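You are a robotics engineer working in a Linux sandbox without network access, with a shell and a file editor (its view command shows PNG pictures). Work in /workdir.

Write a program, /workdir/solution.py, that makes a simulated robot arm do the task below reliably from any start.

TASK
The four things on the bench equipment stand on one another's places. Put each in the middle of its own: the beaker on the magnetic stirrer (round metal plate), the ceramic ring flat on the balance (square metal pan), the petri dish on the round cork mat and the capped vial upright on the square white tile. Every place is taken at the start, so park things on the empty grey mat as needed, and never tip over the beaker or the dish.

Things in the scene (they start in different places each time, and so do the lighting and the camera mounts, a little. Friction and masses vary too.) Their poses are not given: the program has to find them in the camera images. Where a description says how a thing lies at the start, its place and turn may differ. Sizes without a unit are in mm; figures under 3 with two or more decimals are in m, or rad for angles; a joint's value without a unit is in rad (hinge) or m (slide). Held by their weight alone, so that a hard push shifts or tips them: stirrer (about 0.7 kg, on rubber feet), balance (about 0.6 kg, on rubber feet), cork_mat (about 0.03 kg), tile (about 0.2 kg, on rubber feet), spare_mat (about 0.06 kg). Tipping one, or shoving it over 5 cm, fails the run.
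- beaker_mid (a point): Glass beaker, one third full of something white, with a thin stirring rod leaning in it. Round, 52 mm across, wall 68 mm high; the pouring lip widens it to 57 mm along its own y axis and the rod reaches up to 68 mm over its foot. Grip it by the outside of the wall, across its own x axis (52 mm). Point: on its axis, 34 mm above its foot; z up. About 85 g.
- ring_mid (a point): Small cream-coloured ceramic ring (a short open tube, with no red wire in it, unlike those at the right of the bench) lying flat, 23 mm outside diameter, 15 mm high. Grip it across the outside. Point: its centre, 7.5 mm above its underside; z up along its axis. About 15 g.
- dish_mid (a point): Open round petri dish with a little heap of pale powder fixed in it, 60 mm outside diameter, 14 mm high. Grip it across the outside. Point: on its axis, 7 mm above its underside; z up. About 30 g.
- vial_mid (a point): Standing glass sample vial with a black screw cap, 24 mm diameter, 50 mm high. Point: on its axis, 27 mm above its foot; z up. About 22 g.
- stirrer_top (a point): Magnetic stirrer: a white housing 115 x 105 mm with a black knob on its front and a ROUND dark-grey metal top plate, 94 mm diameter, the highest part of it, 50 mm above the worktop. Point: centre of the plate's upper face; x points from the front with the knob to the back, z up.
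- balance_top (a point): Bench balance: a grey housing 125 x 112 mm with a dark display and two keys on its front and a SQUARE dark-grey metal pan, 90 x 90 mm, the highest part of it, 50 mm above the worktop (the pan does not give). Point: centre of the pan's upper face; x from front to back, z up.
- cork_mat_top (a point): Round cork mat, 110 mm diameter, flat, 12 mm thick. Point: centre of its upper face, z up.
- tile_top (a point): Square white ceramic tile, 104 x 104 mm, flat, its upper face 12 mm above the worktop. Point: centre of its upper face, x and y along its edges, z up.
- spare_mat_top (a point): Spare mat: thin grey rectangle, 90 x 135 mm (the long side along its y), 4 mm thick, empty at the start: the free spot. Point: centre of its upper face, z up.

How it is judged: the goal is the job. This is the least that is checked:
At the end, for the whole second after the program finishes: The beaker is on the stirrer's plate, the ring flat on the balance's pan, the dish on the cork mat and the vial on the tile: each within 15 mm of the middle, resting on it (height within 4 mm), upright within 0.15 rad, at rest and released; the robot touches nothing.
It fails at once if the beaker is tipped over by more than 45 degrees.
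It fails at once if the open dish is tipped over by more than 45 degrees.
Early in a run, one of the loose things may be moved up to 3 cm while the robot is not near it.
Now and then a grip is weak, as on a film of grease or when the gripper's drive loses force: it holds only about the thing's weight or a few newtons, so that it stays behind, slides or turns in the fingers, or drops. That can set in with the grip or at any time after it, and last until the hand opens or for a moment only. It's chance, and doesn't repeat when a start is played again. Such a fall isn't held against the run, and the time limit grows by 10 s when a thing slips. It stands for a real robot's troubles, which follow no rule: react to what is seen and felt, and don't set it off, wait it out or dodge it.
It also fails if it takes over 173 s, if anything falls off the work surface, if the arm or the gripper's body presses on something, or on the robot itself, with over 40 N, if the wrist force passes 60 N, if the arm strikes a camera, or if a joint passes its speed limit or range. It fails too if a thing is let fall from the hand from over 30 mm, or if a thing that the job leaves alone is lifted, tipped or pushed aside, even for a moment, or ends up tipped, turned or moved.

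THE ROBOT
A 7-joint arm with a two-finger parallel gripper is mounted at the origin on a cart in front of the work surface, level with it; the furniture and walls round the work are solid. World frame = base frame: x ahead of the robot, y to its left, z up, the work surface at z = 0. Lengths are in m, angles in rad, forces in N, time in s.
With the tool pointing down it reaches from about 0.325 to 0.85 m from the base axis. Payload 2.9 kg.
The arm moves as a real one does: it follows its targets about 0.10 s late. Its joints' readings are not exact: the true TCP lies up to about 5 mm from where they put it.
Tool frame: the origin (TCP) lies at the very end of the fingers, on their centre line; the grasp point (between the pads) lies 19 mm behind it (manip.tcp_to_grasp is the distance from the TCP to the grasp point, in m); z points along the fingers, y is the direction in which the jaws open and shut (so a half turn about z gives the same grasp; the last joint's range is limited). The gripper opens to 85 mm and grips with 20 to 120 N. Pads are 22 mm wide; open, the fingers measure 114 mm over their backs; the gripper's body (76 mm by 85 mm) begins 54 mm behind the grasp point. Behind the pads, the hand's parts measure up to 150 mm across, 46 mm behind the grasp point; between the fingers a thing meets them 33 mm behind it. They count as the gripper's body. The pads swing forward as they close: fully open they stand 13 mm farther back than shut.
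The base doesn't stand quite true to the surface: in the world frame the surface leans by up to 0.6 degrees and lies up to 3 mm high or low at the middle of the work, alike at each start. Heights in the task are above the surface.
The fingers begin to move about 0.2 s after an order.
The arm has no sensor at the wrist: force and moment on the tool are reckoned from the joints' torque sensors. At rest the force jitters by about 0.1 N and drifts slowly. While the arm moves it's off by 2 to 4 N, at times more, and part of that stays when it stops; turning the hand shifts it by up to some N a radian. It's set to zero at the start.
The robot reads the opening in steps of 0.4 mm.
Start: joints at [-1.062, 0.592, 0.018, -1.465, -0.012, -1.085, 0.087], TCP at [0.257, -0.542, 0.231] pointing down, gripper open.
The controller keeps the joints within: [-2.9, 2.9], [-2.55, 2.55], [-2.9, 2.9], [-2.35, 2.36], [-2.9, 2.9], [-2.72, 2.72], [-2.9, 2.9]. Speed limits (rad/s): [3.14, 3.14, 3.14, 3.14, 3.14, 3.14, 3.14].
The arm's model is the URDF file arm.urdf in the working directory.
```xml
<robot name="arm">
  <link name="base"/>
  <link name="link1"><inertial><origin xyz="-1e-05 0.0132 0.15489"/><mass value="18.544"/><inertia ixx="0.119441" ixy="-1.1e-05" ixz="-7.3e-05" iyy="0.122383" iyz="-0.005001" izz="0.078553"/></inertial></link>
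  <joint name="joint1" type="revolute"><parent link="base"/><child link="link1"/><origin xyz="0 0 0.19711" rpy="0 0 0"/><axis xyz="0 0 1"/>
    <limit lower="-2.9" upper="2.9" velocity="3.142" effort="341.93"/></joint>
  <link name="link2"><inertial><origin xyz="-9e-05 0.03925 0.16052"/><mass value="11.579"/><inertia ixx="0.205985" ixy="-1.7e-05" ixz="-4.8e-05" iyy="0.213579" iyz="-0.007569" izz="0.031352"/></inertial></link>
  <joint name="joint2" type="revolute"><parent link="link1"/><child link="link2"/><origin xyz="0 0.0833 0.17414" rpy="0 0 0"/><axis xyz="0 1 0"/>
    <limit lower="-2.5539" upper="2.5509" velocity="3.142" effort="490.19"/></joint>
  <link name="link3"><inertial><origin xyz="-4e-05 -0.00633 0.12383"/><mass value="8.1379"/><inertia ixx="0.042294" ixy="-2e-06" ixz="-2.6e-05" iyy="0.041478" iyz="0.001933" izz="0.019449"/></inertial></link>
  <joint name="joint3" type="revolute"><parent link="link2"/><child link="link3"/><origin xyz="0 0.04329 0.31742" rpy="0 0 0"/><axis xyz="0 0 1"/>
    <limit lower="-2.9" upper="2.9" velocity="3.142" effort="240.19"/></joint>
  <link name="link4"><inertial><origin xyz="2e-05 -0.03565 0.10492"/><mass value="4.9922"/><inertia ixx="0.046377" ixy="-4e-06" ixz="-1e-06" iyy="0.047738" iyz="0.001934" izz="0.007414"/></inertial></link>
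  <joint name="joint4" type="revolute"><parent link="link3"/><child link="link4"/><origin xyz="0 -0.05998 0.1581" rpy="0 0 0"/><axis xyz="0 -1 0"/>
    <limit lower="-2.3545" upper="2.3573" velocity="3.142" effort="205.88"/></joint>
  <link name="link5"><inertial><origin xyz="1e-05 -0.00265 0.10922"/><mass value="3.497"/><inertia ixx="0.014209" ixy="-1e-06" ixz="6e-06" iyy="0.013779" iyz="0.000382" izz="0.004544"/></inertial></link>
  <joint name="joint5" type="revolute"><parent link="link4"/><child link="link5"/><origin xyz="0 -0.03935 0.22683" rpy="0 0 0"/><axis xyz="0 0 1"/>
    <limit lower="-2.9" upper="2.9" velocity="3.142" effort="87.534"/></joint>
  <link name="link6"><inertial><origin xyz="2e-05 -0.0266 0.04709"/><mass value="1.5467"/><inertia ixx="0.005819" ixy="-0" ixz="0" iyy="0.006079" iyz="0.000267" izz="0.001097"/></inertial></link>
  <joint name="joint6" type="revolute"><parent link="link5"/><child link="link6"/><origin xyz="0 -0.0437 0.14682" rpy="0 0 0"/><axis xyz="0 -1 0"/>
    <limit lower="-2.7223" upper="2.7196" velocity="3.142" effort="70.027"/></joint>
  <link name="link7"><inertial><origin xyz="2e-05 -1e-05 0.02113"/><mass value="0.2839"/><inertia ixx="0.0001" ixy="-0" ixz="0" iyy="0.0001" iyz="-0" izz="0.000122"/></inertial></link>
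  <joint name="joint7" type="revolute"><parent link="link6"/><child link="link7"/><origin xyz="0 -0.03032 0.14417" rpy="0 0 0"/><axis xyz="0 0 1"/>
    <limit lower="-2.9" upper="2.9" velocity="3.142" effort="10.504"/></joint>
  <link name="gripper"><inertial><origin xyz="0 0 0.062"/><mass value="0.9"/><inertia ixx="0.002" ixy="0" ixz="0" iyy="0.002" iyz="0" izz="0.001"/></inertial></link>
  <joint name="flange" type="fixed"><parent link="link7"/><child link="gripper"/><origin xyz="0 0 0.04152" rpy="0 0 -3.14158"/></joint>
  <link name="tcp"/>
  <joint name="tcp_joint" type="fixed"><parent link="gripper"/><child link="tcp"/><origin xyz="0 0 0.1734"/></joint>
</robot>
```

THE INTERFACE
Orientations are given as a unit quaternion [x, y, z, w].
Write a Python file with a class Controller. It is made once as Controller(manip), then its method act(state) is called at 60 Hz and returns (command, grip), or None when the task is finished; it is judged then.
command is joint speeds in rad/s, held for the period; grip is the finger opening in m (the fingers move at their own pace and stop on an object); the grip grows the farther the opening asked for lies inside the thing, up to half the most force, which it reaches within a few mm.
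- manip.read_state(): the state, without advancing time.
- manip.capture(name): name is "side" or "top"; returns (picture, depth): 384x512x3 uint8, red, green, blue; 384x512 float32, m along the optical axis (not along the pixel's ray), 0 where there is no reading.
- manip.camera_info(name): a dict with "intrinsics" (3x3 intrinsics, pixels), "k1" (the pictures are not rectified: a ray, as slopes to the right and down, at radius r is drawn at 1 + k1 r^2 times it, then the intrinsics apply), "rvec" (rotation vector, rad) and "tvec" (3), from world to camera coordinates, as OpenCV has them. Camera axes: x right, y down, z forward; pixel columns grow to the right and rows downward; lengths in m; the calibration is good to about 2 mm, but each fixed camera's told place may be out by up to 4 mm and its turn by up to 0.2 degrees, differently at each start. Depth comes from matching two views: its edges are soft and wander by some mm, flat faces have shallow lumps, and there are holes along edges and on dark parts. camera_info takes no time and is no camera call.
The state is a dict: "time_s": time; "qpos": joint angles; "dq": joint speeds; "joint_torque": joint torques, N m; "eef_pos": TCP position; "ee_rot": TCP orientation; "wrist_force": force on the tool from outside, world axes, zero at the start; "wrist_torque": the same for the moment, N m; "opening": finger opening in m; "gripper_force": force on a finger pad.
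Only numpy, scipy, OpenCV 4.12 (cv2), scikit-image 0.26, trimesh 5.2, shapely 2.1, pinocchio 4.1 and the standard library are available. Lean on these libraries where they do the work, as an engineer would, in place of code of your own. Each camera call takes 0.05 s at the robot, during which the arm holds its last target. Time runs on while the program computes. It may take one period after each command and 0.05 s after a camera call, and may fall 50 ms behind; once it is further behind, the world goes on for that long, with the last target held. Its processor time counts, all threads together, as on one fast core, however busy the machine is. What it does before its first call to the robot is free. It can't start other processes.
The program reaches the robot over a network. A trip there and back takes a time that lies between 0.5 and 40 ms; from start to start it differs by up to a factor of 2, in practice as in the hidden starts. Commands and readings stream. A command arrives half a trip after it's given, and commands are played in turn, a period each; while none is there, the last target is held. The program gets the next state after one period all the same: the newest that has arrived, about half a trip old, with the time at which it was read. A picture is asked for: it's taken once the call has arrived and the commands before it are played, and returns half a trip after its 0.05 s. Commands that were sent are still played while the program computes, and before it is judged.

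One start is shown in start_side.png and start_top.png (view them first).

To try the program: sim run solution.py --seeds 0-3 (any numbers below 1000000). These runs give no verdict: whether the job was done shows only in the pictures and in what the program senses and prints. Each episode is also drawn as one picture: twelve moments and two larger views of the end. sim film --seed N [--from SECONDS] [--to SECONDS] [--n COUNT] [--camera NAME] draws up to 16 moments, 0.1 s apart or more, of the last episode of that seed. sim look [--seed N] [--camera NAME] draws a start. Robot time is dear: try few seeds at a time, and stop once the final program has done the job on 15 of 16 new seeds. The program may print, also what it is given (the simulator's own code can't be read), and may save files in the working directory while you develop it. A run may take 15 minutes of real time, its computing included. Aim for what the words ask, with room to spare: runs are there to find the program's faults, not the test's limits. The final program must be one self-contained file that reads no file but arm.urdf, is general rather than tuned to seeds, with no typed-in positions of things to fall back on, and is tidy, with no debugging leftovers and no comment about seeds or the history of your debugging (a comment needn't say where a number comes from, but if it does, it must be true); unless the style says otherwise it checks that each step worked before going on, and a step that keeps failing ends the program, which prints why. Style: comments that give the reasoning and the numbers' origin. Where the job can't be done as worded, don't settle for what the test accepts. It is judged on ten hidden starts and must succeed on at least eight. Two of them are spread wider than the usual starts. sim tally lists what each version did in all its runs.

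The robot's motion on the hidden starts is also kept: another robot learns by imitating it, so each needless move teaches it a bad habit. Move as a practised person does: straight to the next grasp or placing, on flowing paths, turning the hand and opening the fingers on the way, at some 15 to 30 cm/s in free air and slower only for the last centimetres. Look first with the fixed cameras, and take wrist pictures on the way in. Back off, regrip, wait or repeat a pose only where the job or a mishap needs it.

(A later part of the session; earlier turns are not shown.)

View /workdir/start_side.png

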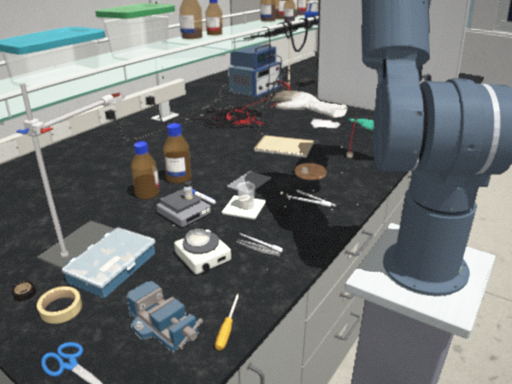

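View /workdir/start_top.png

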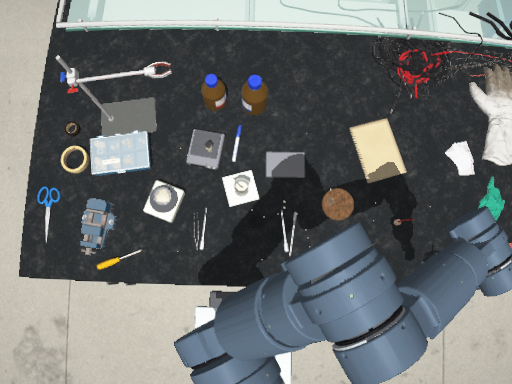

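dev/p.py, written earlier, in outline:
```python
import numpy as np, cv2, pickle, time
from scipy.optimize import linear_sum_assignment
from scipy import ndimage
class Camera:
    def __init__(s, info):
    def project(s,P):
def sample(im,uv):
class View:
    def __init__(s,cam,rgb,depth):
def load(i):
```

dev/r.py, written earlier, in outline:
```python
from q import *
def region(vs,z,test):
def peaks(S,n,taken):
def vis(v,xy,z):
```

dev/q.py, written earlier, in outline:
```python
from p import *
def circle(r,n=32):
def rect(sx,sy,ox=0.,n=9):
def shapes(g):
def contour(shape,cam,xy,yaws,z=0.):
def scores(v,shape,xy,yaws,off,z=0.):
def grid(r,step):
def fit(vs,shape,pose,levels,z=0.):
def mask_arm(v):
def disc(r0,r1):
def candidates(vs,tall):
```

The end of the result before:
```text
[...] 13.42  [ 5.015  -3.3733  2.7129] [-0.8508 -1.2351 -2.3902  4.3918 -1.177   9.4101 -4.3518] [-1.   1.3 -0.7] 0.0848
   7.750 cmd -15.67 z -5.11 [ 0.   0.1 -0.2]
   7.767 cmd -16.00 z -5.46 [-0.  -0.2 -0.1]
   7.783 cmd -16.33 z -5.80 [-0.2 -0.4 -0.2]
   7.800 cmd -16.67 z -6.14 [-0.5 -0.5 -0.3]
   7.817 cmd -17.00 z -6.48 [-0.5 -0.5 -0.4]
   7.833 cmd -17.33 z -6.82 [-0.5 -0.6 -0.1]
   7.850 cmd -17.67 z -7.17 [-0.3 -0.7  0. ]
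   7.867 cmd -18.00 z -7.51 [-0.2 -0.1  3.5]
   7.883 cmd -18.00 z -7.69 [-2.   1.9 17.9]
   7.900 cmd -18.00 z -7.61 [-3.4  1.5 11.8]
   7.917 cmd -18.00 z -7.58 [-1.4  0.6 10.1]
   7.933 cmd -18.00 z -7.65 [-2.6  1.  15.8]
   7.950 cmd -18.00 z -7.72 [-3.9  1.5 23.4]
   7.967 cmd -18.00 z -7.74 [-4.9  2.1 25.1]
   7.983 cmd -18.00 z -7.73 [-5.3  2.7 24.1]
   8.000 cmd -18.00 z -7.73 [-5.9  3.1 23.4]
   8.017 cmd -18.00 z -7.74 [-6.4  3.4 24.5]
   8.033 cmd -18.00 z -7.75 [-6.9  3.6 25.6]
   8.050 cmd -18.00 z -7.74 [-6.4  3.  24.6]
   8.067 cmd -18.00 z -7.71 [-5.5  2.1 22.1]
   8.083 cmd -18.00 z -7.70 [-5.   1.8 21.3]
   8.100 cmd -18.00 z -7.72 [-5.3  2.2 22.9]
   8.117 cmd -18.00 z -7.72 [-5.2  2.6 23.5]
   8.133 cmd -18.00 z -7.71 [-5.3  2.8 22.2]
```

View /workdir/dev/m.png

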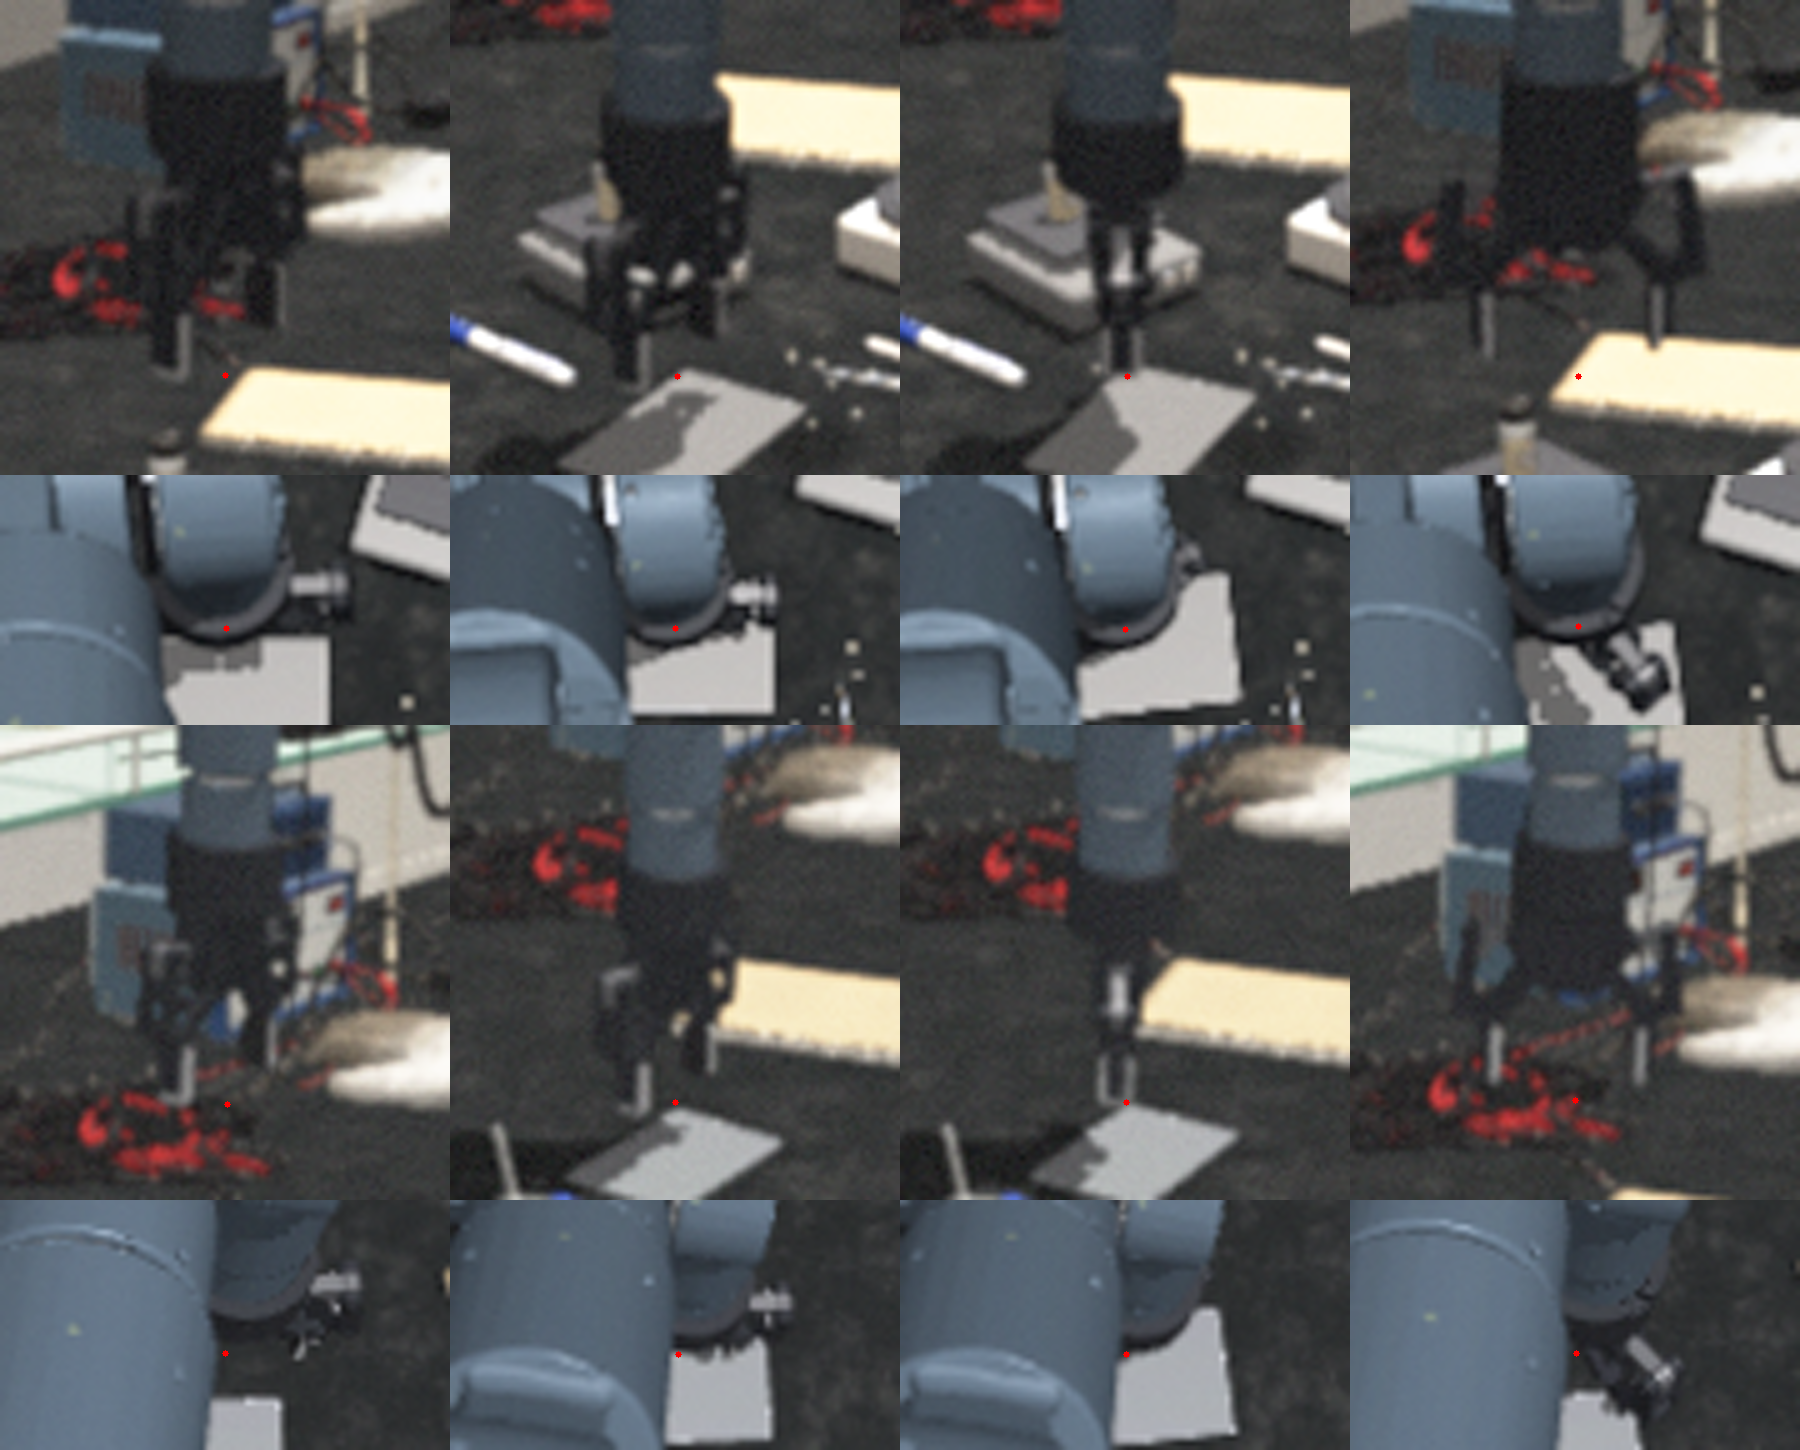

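```bash
cd /workdir/dev; cat > a2.py <<'E'
from p import *
np.set_printoptions(linewidth=200,suppress=True,precision=1)
g=.002
X,Y=np.meshgrid(np.arange(.3,.8,g),np.arange(-.45,.35,g),indexing='ij')
V=[load(i) for i in range(24)]
E={}
for c in (0,1):
    I=[]
    for vs in V:
        v=vs[c];ok=cv2.erode(((v.grey<1.5*v.bench)&(np.nan_to_num(v.h)<.015)).astype(np.uint8),np.ones((7,7),np.uint8)).astype(np.float32)
        L=np.log(v.grey+1);hp=(L-cv2.GaussianBlur(L*ok,(0,0),3)/(cv2.GaussianBlur(ok,(0,0),3)+1e-3))*ok
        I.append(sample(np.clip(hp,-.15,.15),v.cam.project(np.dstack([X,Y,0*X-.004]))))
    ref=I[5]
    for it in range(2):
        out=[];al=[]
        for im in I:
            r=cv2.matchTemplate(im,ref[15:-15,15:-15],cv2.TM_CCORR_NORMED);i,j=np.unravel_index(r.argmax(),r.shape)
            W=np.array([[1,0,j-15],[0,1,i-15]],np.float32)
            cc,W=cv2.findTransformECC(ref,im,W,cv2.MOTION_AFFINE,(3,50,1e-5),None,3)
            f=lambda u:((W@np.r_[u,1]-u)*2)[::-1]
            out.append(np.r_[f([225,125]),f([375,75])-f([225,125]),f([75,75])-f([225,125]),cc*10]);al.append(cv2.warpAffine(im,W,im.shape[::-1],flags=cv2.WARP_INVERSE_MAP|1))
        ref=np.mean(al,0)
    out=np.array(out);out[:,:6]-=out[:,:6].mean(0);E[c]=out;print(out.std(0))
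print(np.c_[np.arange(24),E[0],E[1]])
pickle.dump(E,open('camerr.pkl','wb'))
# tracking plot
import pinocchio as pin
M=pin.buildModelFromUrdf('../arm.urdf');D=M.createData()
img=np.full((1400,1900,3),255,np.uint8)
log,pics,info=pickle.load(open(f'data/e1_5.pkl','rb'))
t=np.array([l[0]['time_s'] for l in log]);q=np.array([l[0]['qpos'] for l in log]);qc=np.array([l[1] for l in log])
qc=qc-q[0]+np.array([-1.062, 0.592, 0.018, -1.465, -0.012, -1.085, 0.087])
for j in range(7):
    y0=100+200*j;cv2.line(img,(0,y0),(1900,y0),(150,150,150))
    for y in (-50,50):cv2.line(img,(0,y0+y),(1900,y0+y),(220,220,220))
    best=min(np.arange(0.05,.2,.004),key=lambda d:np.abs(q[:,j]-np.interp(t-d,t,qc[:,j])).mean());print(j,best)
    e=q[:,j]-np.interp(t-best,t,qc[:,j])
    cv2.polylines(img,[np.c_[t*135,y0-e*1e4].astype(np.int32)],False,(0,0,255))
    cv2.polylines(img,[np.c_[t*135,y0-np.gradient(qc[:,j])*60*100].astype(np.int32)],False,(255,0,0))
cv2.imwrite('m.png',img)
E
python3 a2.py
```

View /workdir/dev/m.png

```text
[2.7 2.8 0.6 0.4 0.5 0.5 0.4]
[4.2 6.1 0.9 2.1 0.7 1.8 0.6]
[[  0.    3.   -0.8   0.5   0.4  -0.7  -0.    8.6  -8.2  10.1   1.5  -3.1   1.1   2.1   6.6]
 [  1.   -2.8   4.1   0.3  -0.4  -0.    0.3   8.5  -0.3  -4.5   0.3   0.9  -0.4  -0.5   7. ]
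 [  2.    3.9   0.4  -0.    0.4  -0.3  -0.4   8.    1.9   8.2   0.6  -2.3  -0.6   3.    7.1]
 [  3.    0.   -4.3  -0.8   0.    0.7  -0.3   8.1   3.9  -8.1  -1.3   4.    0.1  -3.1   6.5]
 [  4.   -5.   -0.3   1.2  -0.5  -0.6   1.1   8.3  -3.3   3.7   0.8  -2.5   0.5   2.    6.7]
 [  5.   -1.3  -1.    0.6  -0.4   0.    0.7   8.2   0.6  -2.6  -0.2   0.6  -0.2  -0.5   6.3]
 [  6.    1.4  -2.1  -1.1   0.3   0.7  -0.8   8.2   2.   -2.8   0.4   1.9  -1.7  -0.7   6.7]
 [  7.    2.1   0.1  -0.9  -0.1   0.6  -0.4   8.    2.   -0.5  -1.    1.1   0.4  -1.3   6.4]
 [  8.   -1.1  -1.6   0.2   0.2  -0.1  -0.1   8.8   2.5 -12.3  -0.7   3.1  -0.2  -3.    5.9]
 [  9.    5.5   0.5   0.4   0.1  -0.4   0.2   8.6  -4.8  13.5   1.1  -4.5   1.    3.6   7.3]
 [ 10.    0.3   1.3   0.4  -0.2  -0.3   0.5   8.3  -2.2   7.    0.9  -1.9  -0.1   2.1   5.5]
 [ 11.   -6.1  -1.8  -0.1  -0.4   0.4   0.3   7.4   9.1  -2.8  -1.    1.1  -0.2  -1.1   5.9]
 [ 12.    0.3   1.6   0.8   0.1  -0.9   0.3   8.4   1.4   1.5  -1.1   0.7   0.8  -1.2   6.9]
 [ 13.    2.4  -0.6  -0.    0.5  -0.4  -0.3   8.1  -2.6  -1.5   0.3  -0.2   0.1   0.1   6.6]
 [ 14.   -1.9   4.1  -0.9  -0.2   0.9  -0.3   7.8   1.    1.4   0.   -0.7   0.3   0.5   6.2]
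 [ 15.   -1.2   2.1  -0.3  -0.2   0.4  -0.1   8.4  -5.2   2.7   0.5  -0.4   0.4   0.3   6.4]
 [ 16.   -1.6  -4.2  -0.5   0.1   0.4  -0.3   8.6   3.3  -6.3  -0.3   1.5  -0.8  -0.7   7.3]
 [ 17.   -3.6   0.7   0.2  -0.2   0.1   0.2   8.4   1.4  -9.3  -1.2   3.4  -0.   -3.3   7.4]
 [ 18.    0.5   3.8   0.3  -1.    0.4   0.8   7.9  -0.9   2.7   0.5  -0.5  -0.7   0.3   5.9]
 [ 19.    1.5   4.8  -0.2  -0.6   0.7   0.3   8.    4.7   0.6  -1.    0.    0.7  -0.2   5.5]
 [ 20.   -1.1  -5.4  -0.9   0.3   0.6  -0.6   7.    7.1  -6.8  -1.3   2.2  -1.   -1.3   5.4]
 [ 21.    3.7   3.8  -0.2   0.9  -0.6  -0.9   8.6  -8.4   3.7   0.6  -1.1   0.8   0.6   6.7]
 [ 22.   -0.4  -2.2   0.4   0.6  -0.7  -0.3   8.4  -2.3  -0.2   0.2  -0.6   0.6   0.1   5.9]
 [ 23.    1.4  -3.    0.7   0.4  -0.8   0.1   7.3  -2.5   2.5   1.6  -2.8  -0.9   2.2   5.1]]
0 0.12600000000000006
1 0.13800000000000007
2 0.19400000000000012
3 0.14600000000000007
4 0.1860000000000001
5 0.14600000000000007
6 0.12600000000000006
```

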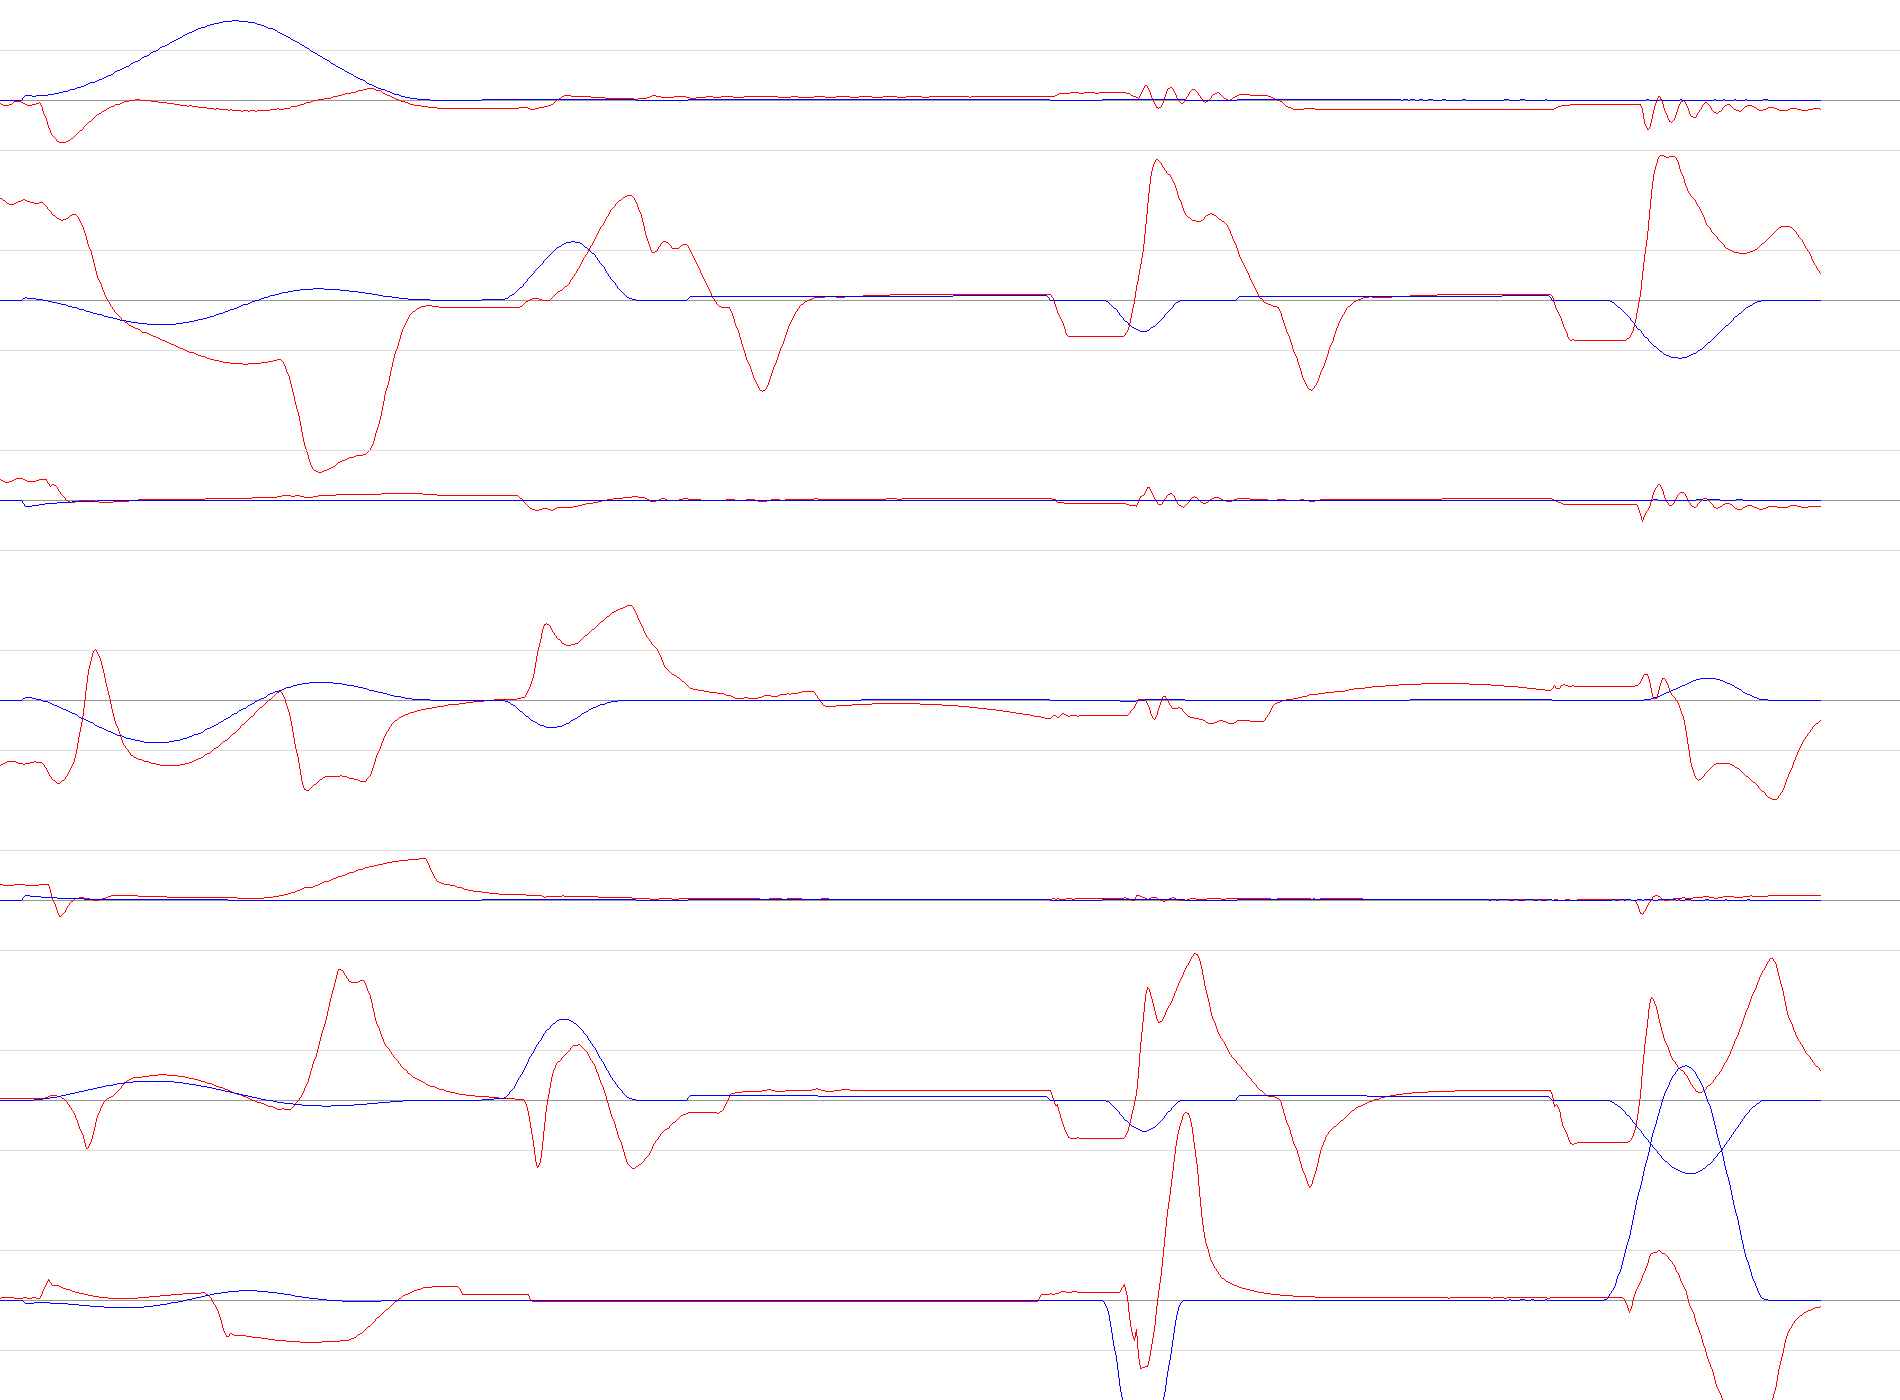

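```bash
cd /workdir/dev; cat > g.py <<'E'
from r import *
import copy
from scipy.optimize import minimize
res=pickle.load(open('st.pkl','rb'));E=pickle.load(open('camerr.pkl','rb'))
V=[load(i) for i in range(24)]
for i,vs in enumerate(V):
    for c,v in enumerate(vs): mask_arm(v)
def err(c,i,p):
    e=E[c][i]*1e-3
    A=np.array([[0,0],[-.1,.3],[-.1,-.3]])+[.55,0]
    return np.linalg.solve(np.c_[A,np.ones(3)],np.array([e[:2],e[:2]+e[2:4],e[:2]+e[4:6]])).T@np.r_[p[:2],1]
# shift so that the side view agrees with the top view; bench at z=-.004
SH=shapes(GEO)
for n in ('cork','tile','mat','stirrer','balance'):
    d=[]
    for i in range(24):
        p=res[i][n][0]
        if p is None: continue
        p=fit([V[i][0]],SH[n],p,FINE,-.004)[0]
        ps=p.copy();ps[:2]+=err(1,i,p)-err(0,i,p)
        q=fit([V[i][1]],SH[n],ps,FINE,-.004)[0];d.append((q-ps)[:2]*1e3)
    print(n,np.median(d,0).round(1),np.std(d,0).round(1))
rows=[]
for n in ('stirrer','balance'):
    faces=[[],[],[],[]]
    for i in range(24):
        p=res[i][n][0]
        if p is None or abs((p[2]+np.pi)%(2*np.pi)-np.pi)>.8: print('odd',n,i,p);continue
        p=fit([V[i][0]],SH[n],p,FINE,-.004)[0]
        ps=p.copy();ps[:2]+=err(1,i,p)-err(0,i,p)
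        def tex(v,p,a,b,z):
            c,s=np.cos(p[2]),np.sin(p[2]);return sample(v.rgb,v.cam.project(np.dstack([p[0]+c*a-s*b,p[1]+s*a+c*b,z-.004+0*a])))
        k=np.arange(90,-90,-.4)*1e-3;a,b=np.meshgrid(k,k,indexing='ij')
        faces[0].append(tex(V[i][0],p,a,b,.05));faces[1].append(tex(V[i][1],ps,a,b,.05))
        faces[2].append(tex(V[i][1],ps,b,0*a+dict(stirrer=.0525,balance=.056)[n],a+.03))
        faces[3].append(tex(V[i][1],ps,0*a+dict(stirrer=-.065,balance=-.077)[n],b,a+.03))
    r=[np.median(f,0)[...,::-1].astype(np.uint8).copy() for f in faces]
    for im in r:
        for t in range(0,450,25): im[t,:12]=(0,0,255);im[:12,t]=(0,0,255)
        im[225,::4]=(0,0,255);im[::4,225]=(0,0,255)
    rows.append(np.hstack(r))
cv2.imwrite('m.png',np.vstack(rows))
E
python3 g.py
```

View /workdir/dev/m.png

```text
cork [ 2. -4.] [1.4 1.9]
tile [ 2.8 -3.5] [1.1 1.6]
mat [ 1.  -0.5] [1.1 1.9]
stirrer [ 3.5 -4.5] [1.  1.2]
balance [ 3.8 -5. ] [1.5 2. ]
odd stirrer 6 None
odd stirrer 19 None
odd balance 4 [0.605      0.1725     2.87979327]
odd balance 7 [4.12000000e-01 3.00000000e-03 3.36848546e+00]
odd balance 12 [0.671      0.206      2.84488668]
```

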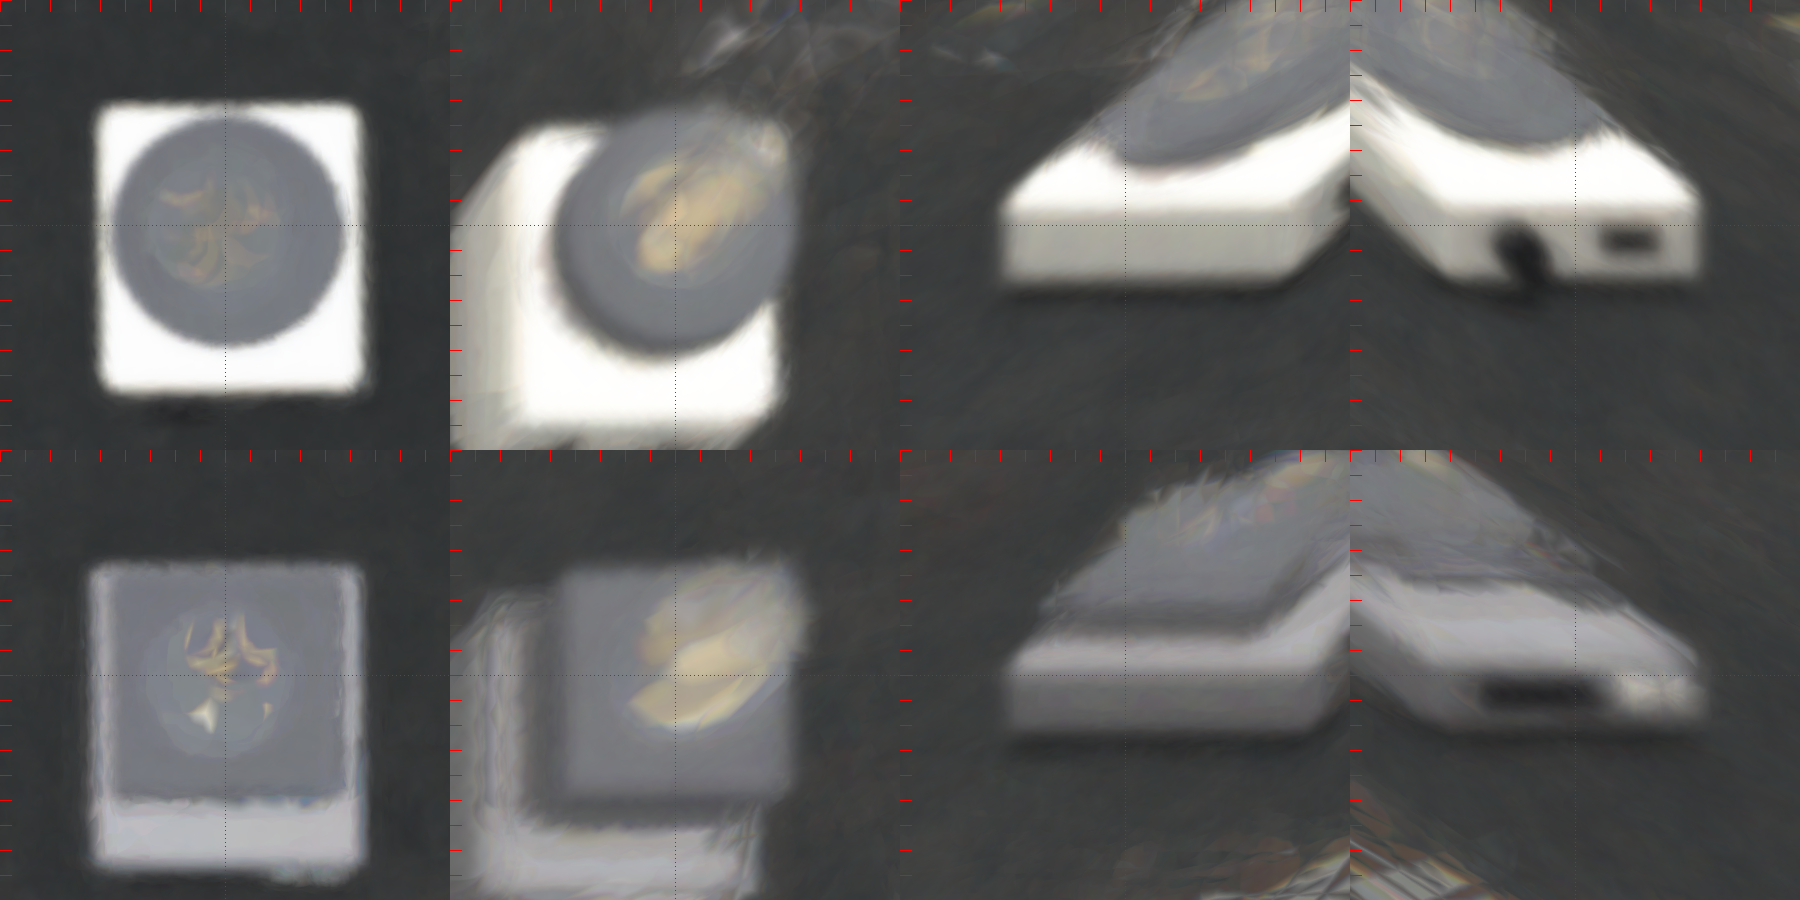

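```bash
cd /workdir/dev; cat > c.py <<'E'
from p import *
from q import disc,grid,mask_arm
def bench(p): return -.0035+.0033*(p[0]-.55)+.003*p[1]
ALL,NEAR,FAR=0,1,-1
def _edge(p,n,z,pol,side,ds):
    o=np.ones(len(p))
    return np.c_[p,z*o,-n[:,1]*ds,n[:,0]*ds,0*o,side*n,pol*o]
def circle(r,z,pol,side=ALL):
    k=int(np.clip(2*np.pi*r/.007,16,36));a=(np.arange(k)+.5)*2*np.pi/k; n=np.c_[np.cos(a),np.sin(a)]
    return _edge(r*n,n,z,pol,side,2*np.pi*r/k)
def rect(sx,sy,z,pol,side=ALL,ox=0.,which=(0,1,2,3)):
    t=np.linspace(-.8,.8,8);out=[]
    for i in which:
        nx,ny=((1,0),(0,1),(-1,0),(0,-1))[i]
        out.append(_edge(np.c_[(nx-ny*t)*sx/2+ox,(ny+nx*t)*sy/2],np.tile((nx,ny),(8,1)),z,pol,side,(sy if nx else sx)/8))
    return np.vstack(out)
def flanks(r,z0,z1,pol):
    k=max(3,int((z1-z0)/.005));z=z0+(np.arange(k)+.5)*(z1-z0)/k;ds=(z1-z0)/k
    return np.array([[0,s*r,h,0,0,s*ds,0,0,pol] for s in (1,-1) for h in z])
def contour(shape,cam,xy,yaws,z):
    R=np.zeros((len(yaws),3,3));R[:,0,0]=R[:,1,1]=np.cos(yaws);R[:,0,1]=np.sin(yaws);R[:,1,0]=-np.sin(yaws);R[:,2,2]=1
    P=shape[:,:3]@R+np.r_[xy,z]
    uv=cam.project(P);t=cam.project(P+shape[:,3:6]@R)-uv
    L=np.linalg.norm(t,axis=-1);w=L*(((shape[:,6:8]@R[:,:2,:2])*(cam.c-P)[...,:2]).sum(-1)>=0)
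    return uv,t[...,::-1]*[1,-1]/(L[...,None]+1e-9),w/w.sum(-1,keepdims=True)
PAR=dict(knee=.25,chroma=0.,b=.5)
def scores(v,shape,xy,yaws,off,z):
    if yaws is None: yaws=np.array([np.arctan2(v.cam.c[1]-xy[1],v.cam.c[0]-xy[0])])
    uv,n,w=contour(shape,v.cam,xy,yaws,z)
    c=np.array([*xy,z+shape[:,2].mean()])
    sh=v.cam.project(c+np.c_[off,0*off[:,0]])-v.cam.project(c)
    g=sample(v.g,uv[:,None].astype(np.float32)+sh[None,:,None].astype(np.float32))
    n=n.astype(np.float32);pol=shape[:,8].astype(np.float32)
    a=g[...,0]*n[:,None,:,0]+g[...,1]*n[:,None,:,1]
    b=abs(g[...,0]*n[:,None,:,1]-g[...,1]*n[:,None,:,0])
    a=np.where(pol==0,abs(a),a*pol)
    r=np.maximum(a-PAR['b']*b,0)
    if g.shape[-1]>2:
        a=abs(g[...,2]*n[:,None,:,0]+g[...,3]*n[:,None,:,1]);b=abs(g[...,2]*n[:,None,:,1]-g[...,3]*n[:,None,:,0])
        r=r+PAR['chroma']*np.maximum(a-PAR['b']*b,0)
    return (np.arcsinh(r/PAR['knee'])*w[:,None].astype(np.float32)).sum(-1)
def fit(vs,shape,pose,levels,z=0.,rnd=False):
    xy,yaw=np.array(pose[:2]),pose[2]
    for r,step,dy in levels:
        off=grid(r,step); yaws=yaw+np.asarray([0] if rnd else dy,float)
        S=sum(scores(v,shape,xy,None if rnd else yaws,off,z+bench(xy)) for v in vs)/len(vs)
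        i,j=np.unravel_index(S.argmax(),S.shape); xy=xy+off[j]; yaw=yaws[i]
    return np.r_[xy,yaw],S[i,j]
FINE=[(.004,.002,np.radians([-4,-2,0,2,4])),(.0015,.0005,np.radians([-1,-.5,0,.5,1]))]
def shapes(g):
  return {k:np.vstack(v) for k,v in dict(
   stirrer=[rect(.115,.105,g['sh'],1,ox=g['so']),rect(.115,.105,g['sb'],1,NEAR,g['so']),circle(.047,g['sp'],-1,NEAR),circle(.047,.05,0,FAR)],
   balance=[rect(.125,.112,g['bh'],1,ox=g['bo']),rect(.125,.112,g['bb'],1,NEAR,g['bo']),rect(.09,.09,g['bp'],-1,NEAR),rect(.09,.09,.05,0,FAR)],
   cork=[circle(.055,.012,1),circle(.055,g['cb'],1,NEAR)],
   tile=[rect(.104,.104,.012,1),rect(.104,.104,g['tb'],1,NEAR)],
   mat=[rect(.09,.135,.004,1)]).items()}
GEO=dict(so=-.005,sb=.006,sh=.037,sp=.044,bo=-.015,bb=.005,bh=.031,bp=.042,cb=.002,tb=.004)
E=pickle.load(open('/workdir/dev/camerr.pkl','rb'))
def err(c,i,p):
    e=E[c][i]*1e-3
    A=np.array([[0,0],[-.1,.3],[-.1,-.3]])+[.55,0]
    return np.linalg.solve(np.c_[A,np.ones(3)],np.array([e[:2],e[:2]+e[2:4],e[:2]+e[4:6]])).T@np.r_[p[:2],1]
if __name__=='__main__':
    res=pickle.load(open('st.pkl','rb'));V=[load(i) for i in range(24)]
    for vs in V:
        for v in vs: mask_arm(v)
    def ev(n,g,show=False):
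        sh=shapes(g)[n];tot=[];d=[]
        for i in range(24):
            p=res[i][n][0]
            if p is None: continue
            p=p.copy()
            if n in('stirrer','balance'): p[2]=(p[2]+np.pi/4)%(np.pi/2)-np.pi/4
            p,s0=fit([V[i][0]],sh,p,[(.016,.002,[0])]+FINE)
            ps=p.copy();ps[:2]+=err(1,i,p)-err(0,i,p)
            q,s1=fit([V[i][1]],sh,ps,FINE);d.append((q-ps)[:2]*1e3);tot.append((s0,s1))
        if show: print(n,np.mean(tot,0).round(2),np.median(d,0).round(1),np.std(d,0).round(1))
        return np.mean(tot)
    g=dict(GEO)
    for n,keys in (('stirrer','so sb sh sp'),('balance','bo bb bh bp'),('cork','cb'),('tile','tb'),('mat','')):
        ev(n,g,True)
        for it in range(2):
            for k in keys.split():
                g[k]=max((g[k]+d*1e-3 for d in (-3,-2,-1,0,1,2,3)),key=lambda x:ev(n,{**g,k:x}))
        ev(n,g,True)
    print({k:round(v,4) for k,v in g.items()})
E
time python3 c.py
```

```text
stirrer [2.75 2.06] [ 0.5 -1. ] [0.9 1.5]
stirrer [2.76 2.06] [ 0.2 -0.5] [1.2 1.4]
balance [1.95 1.4 ] [ 1. -1.] [2.5 2.2]
balance [2.19 1.71] [-0.8  1.5] [1.5 1.7]
cork [2.74 2.3 ] [ 0.5 -0.5] [0.8 1.6]
cork [2.75 2.38] [0. 0.] [1.  2.2]
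tile [3.18 2.61] [0. 1.] [0.9 1.6]
tile [3.18 2.66] [-0.5  2.3] [0.9 1.4]
mat [2.78 2.38] [0.5 1.5] [1.4 1.6]
mat [2.78 2.38] [0.5 1.5] [1.4 1.6]
{'so': -0.004, 'sb': 0.007, 'sh': 0.037, 'sp': 0.045, 'bo': -0.009, 'bb': 0.01, 'bh': 0.033, 'bp': 0.036, 'cb': 0.008, 'tb': 0.007}

real	0m19.379s
user	0m19.429s
sys	0m0.370s
```

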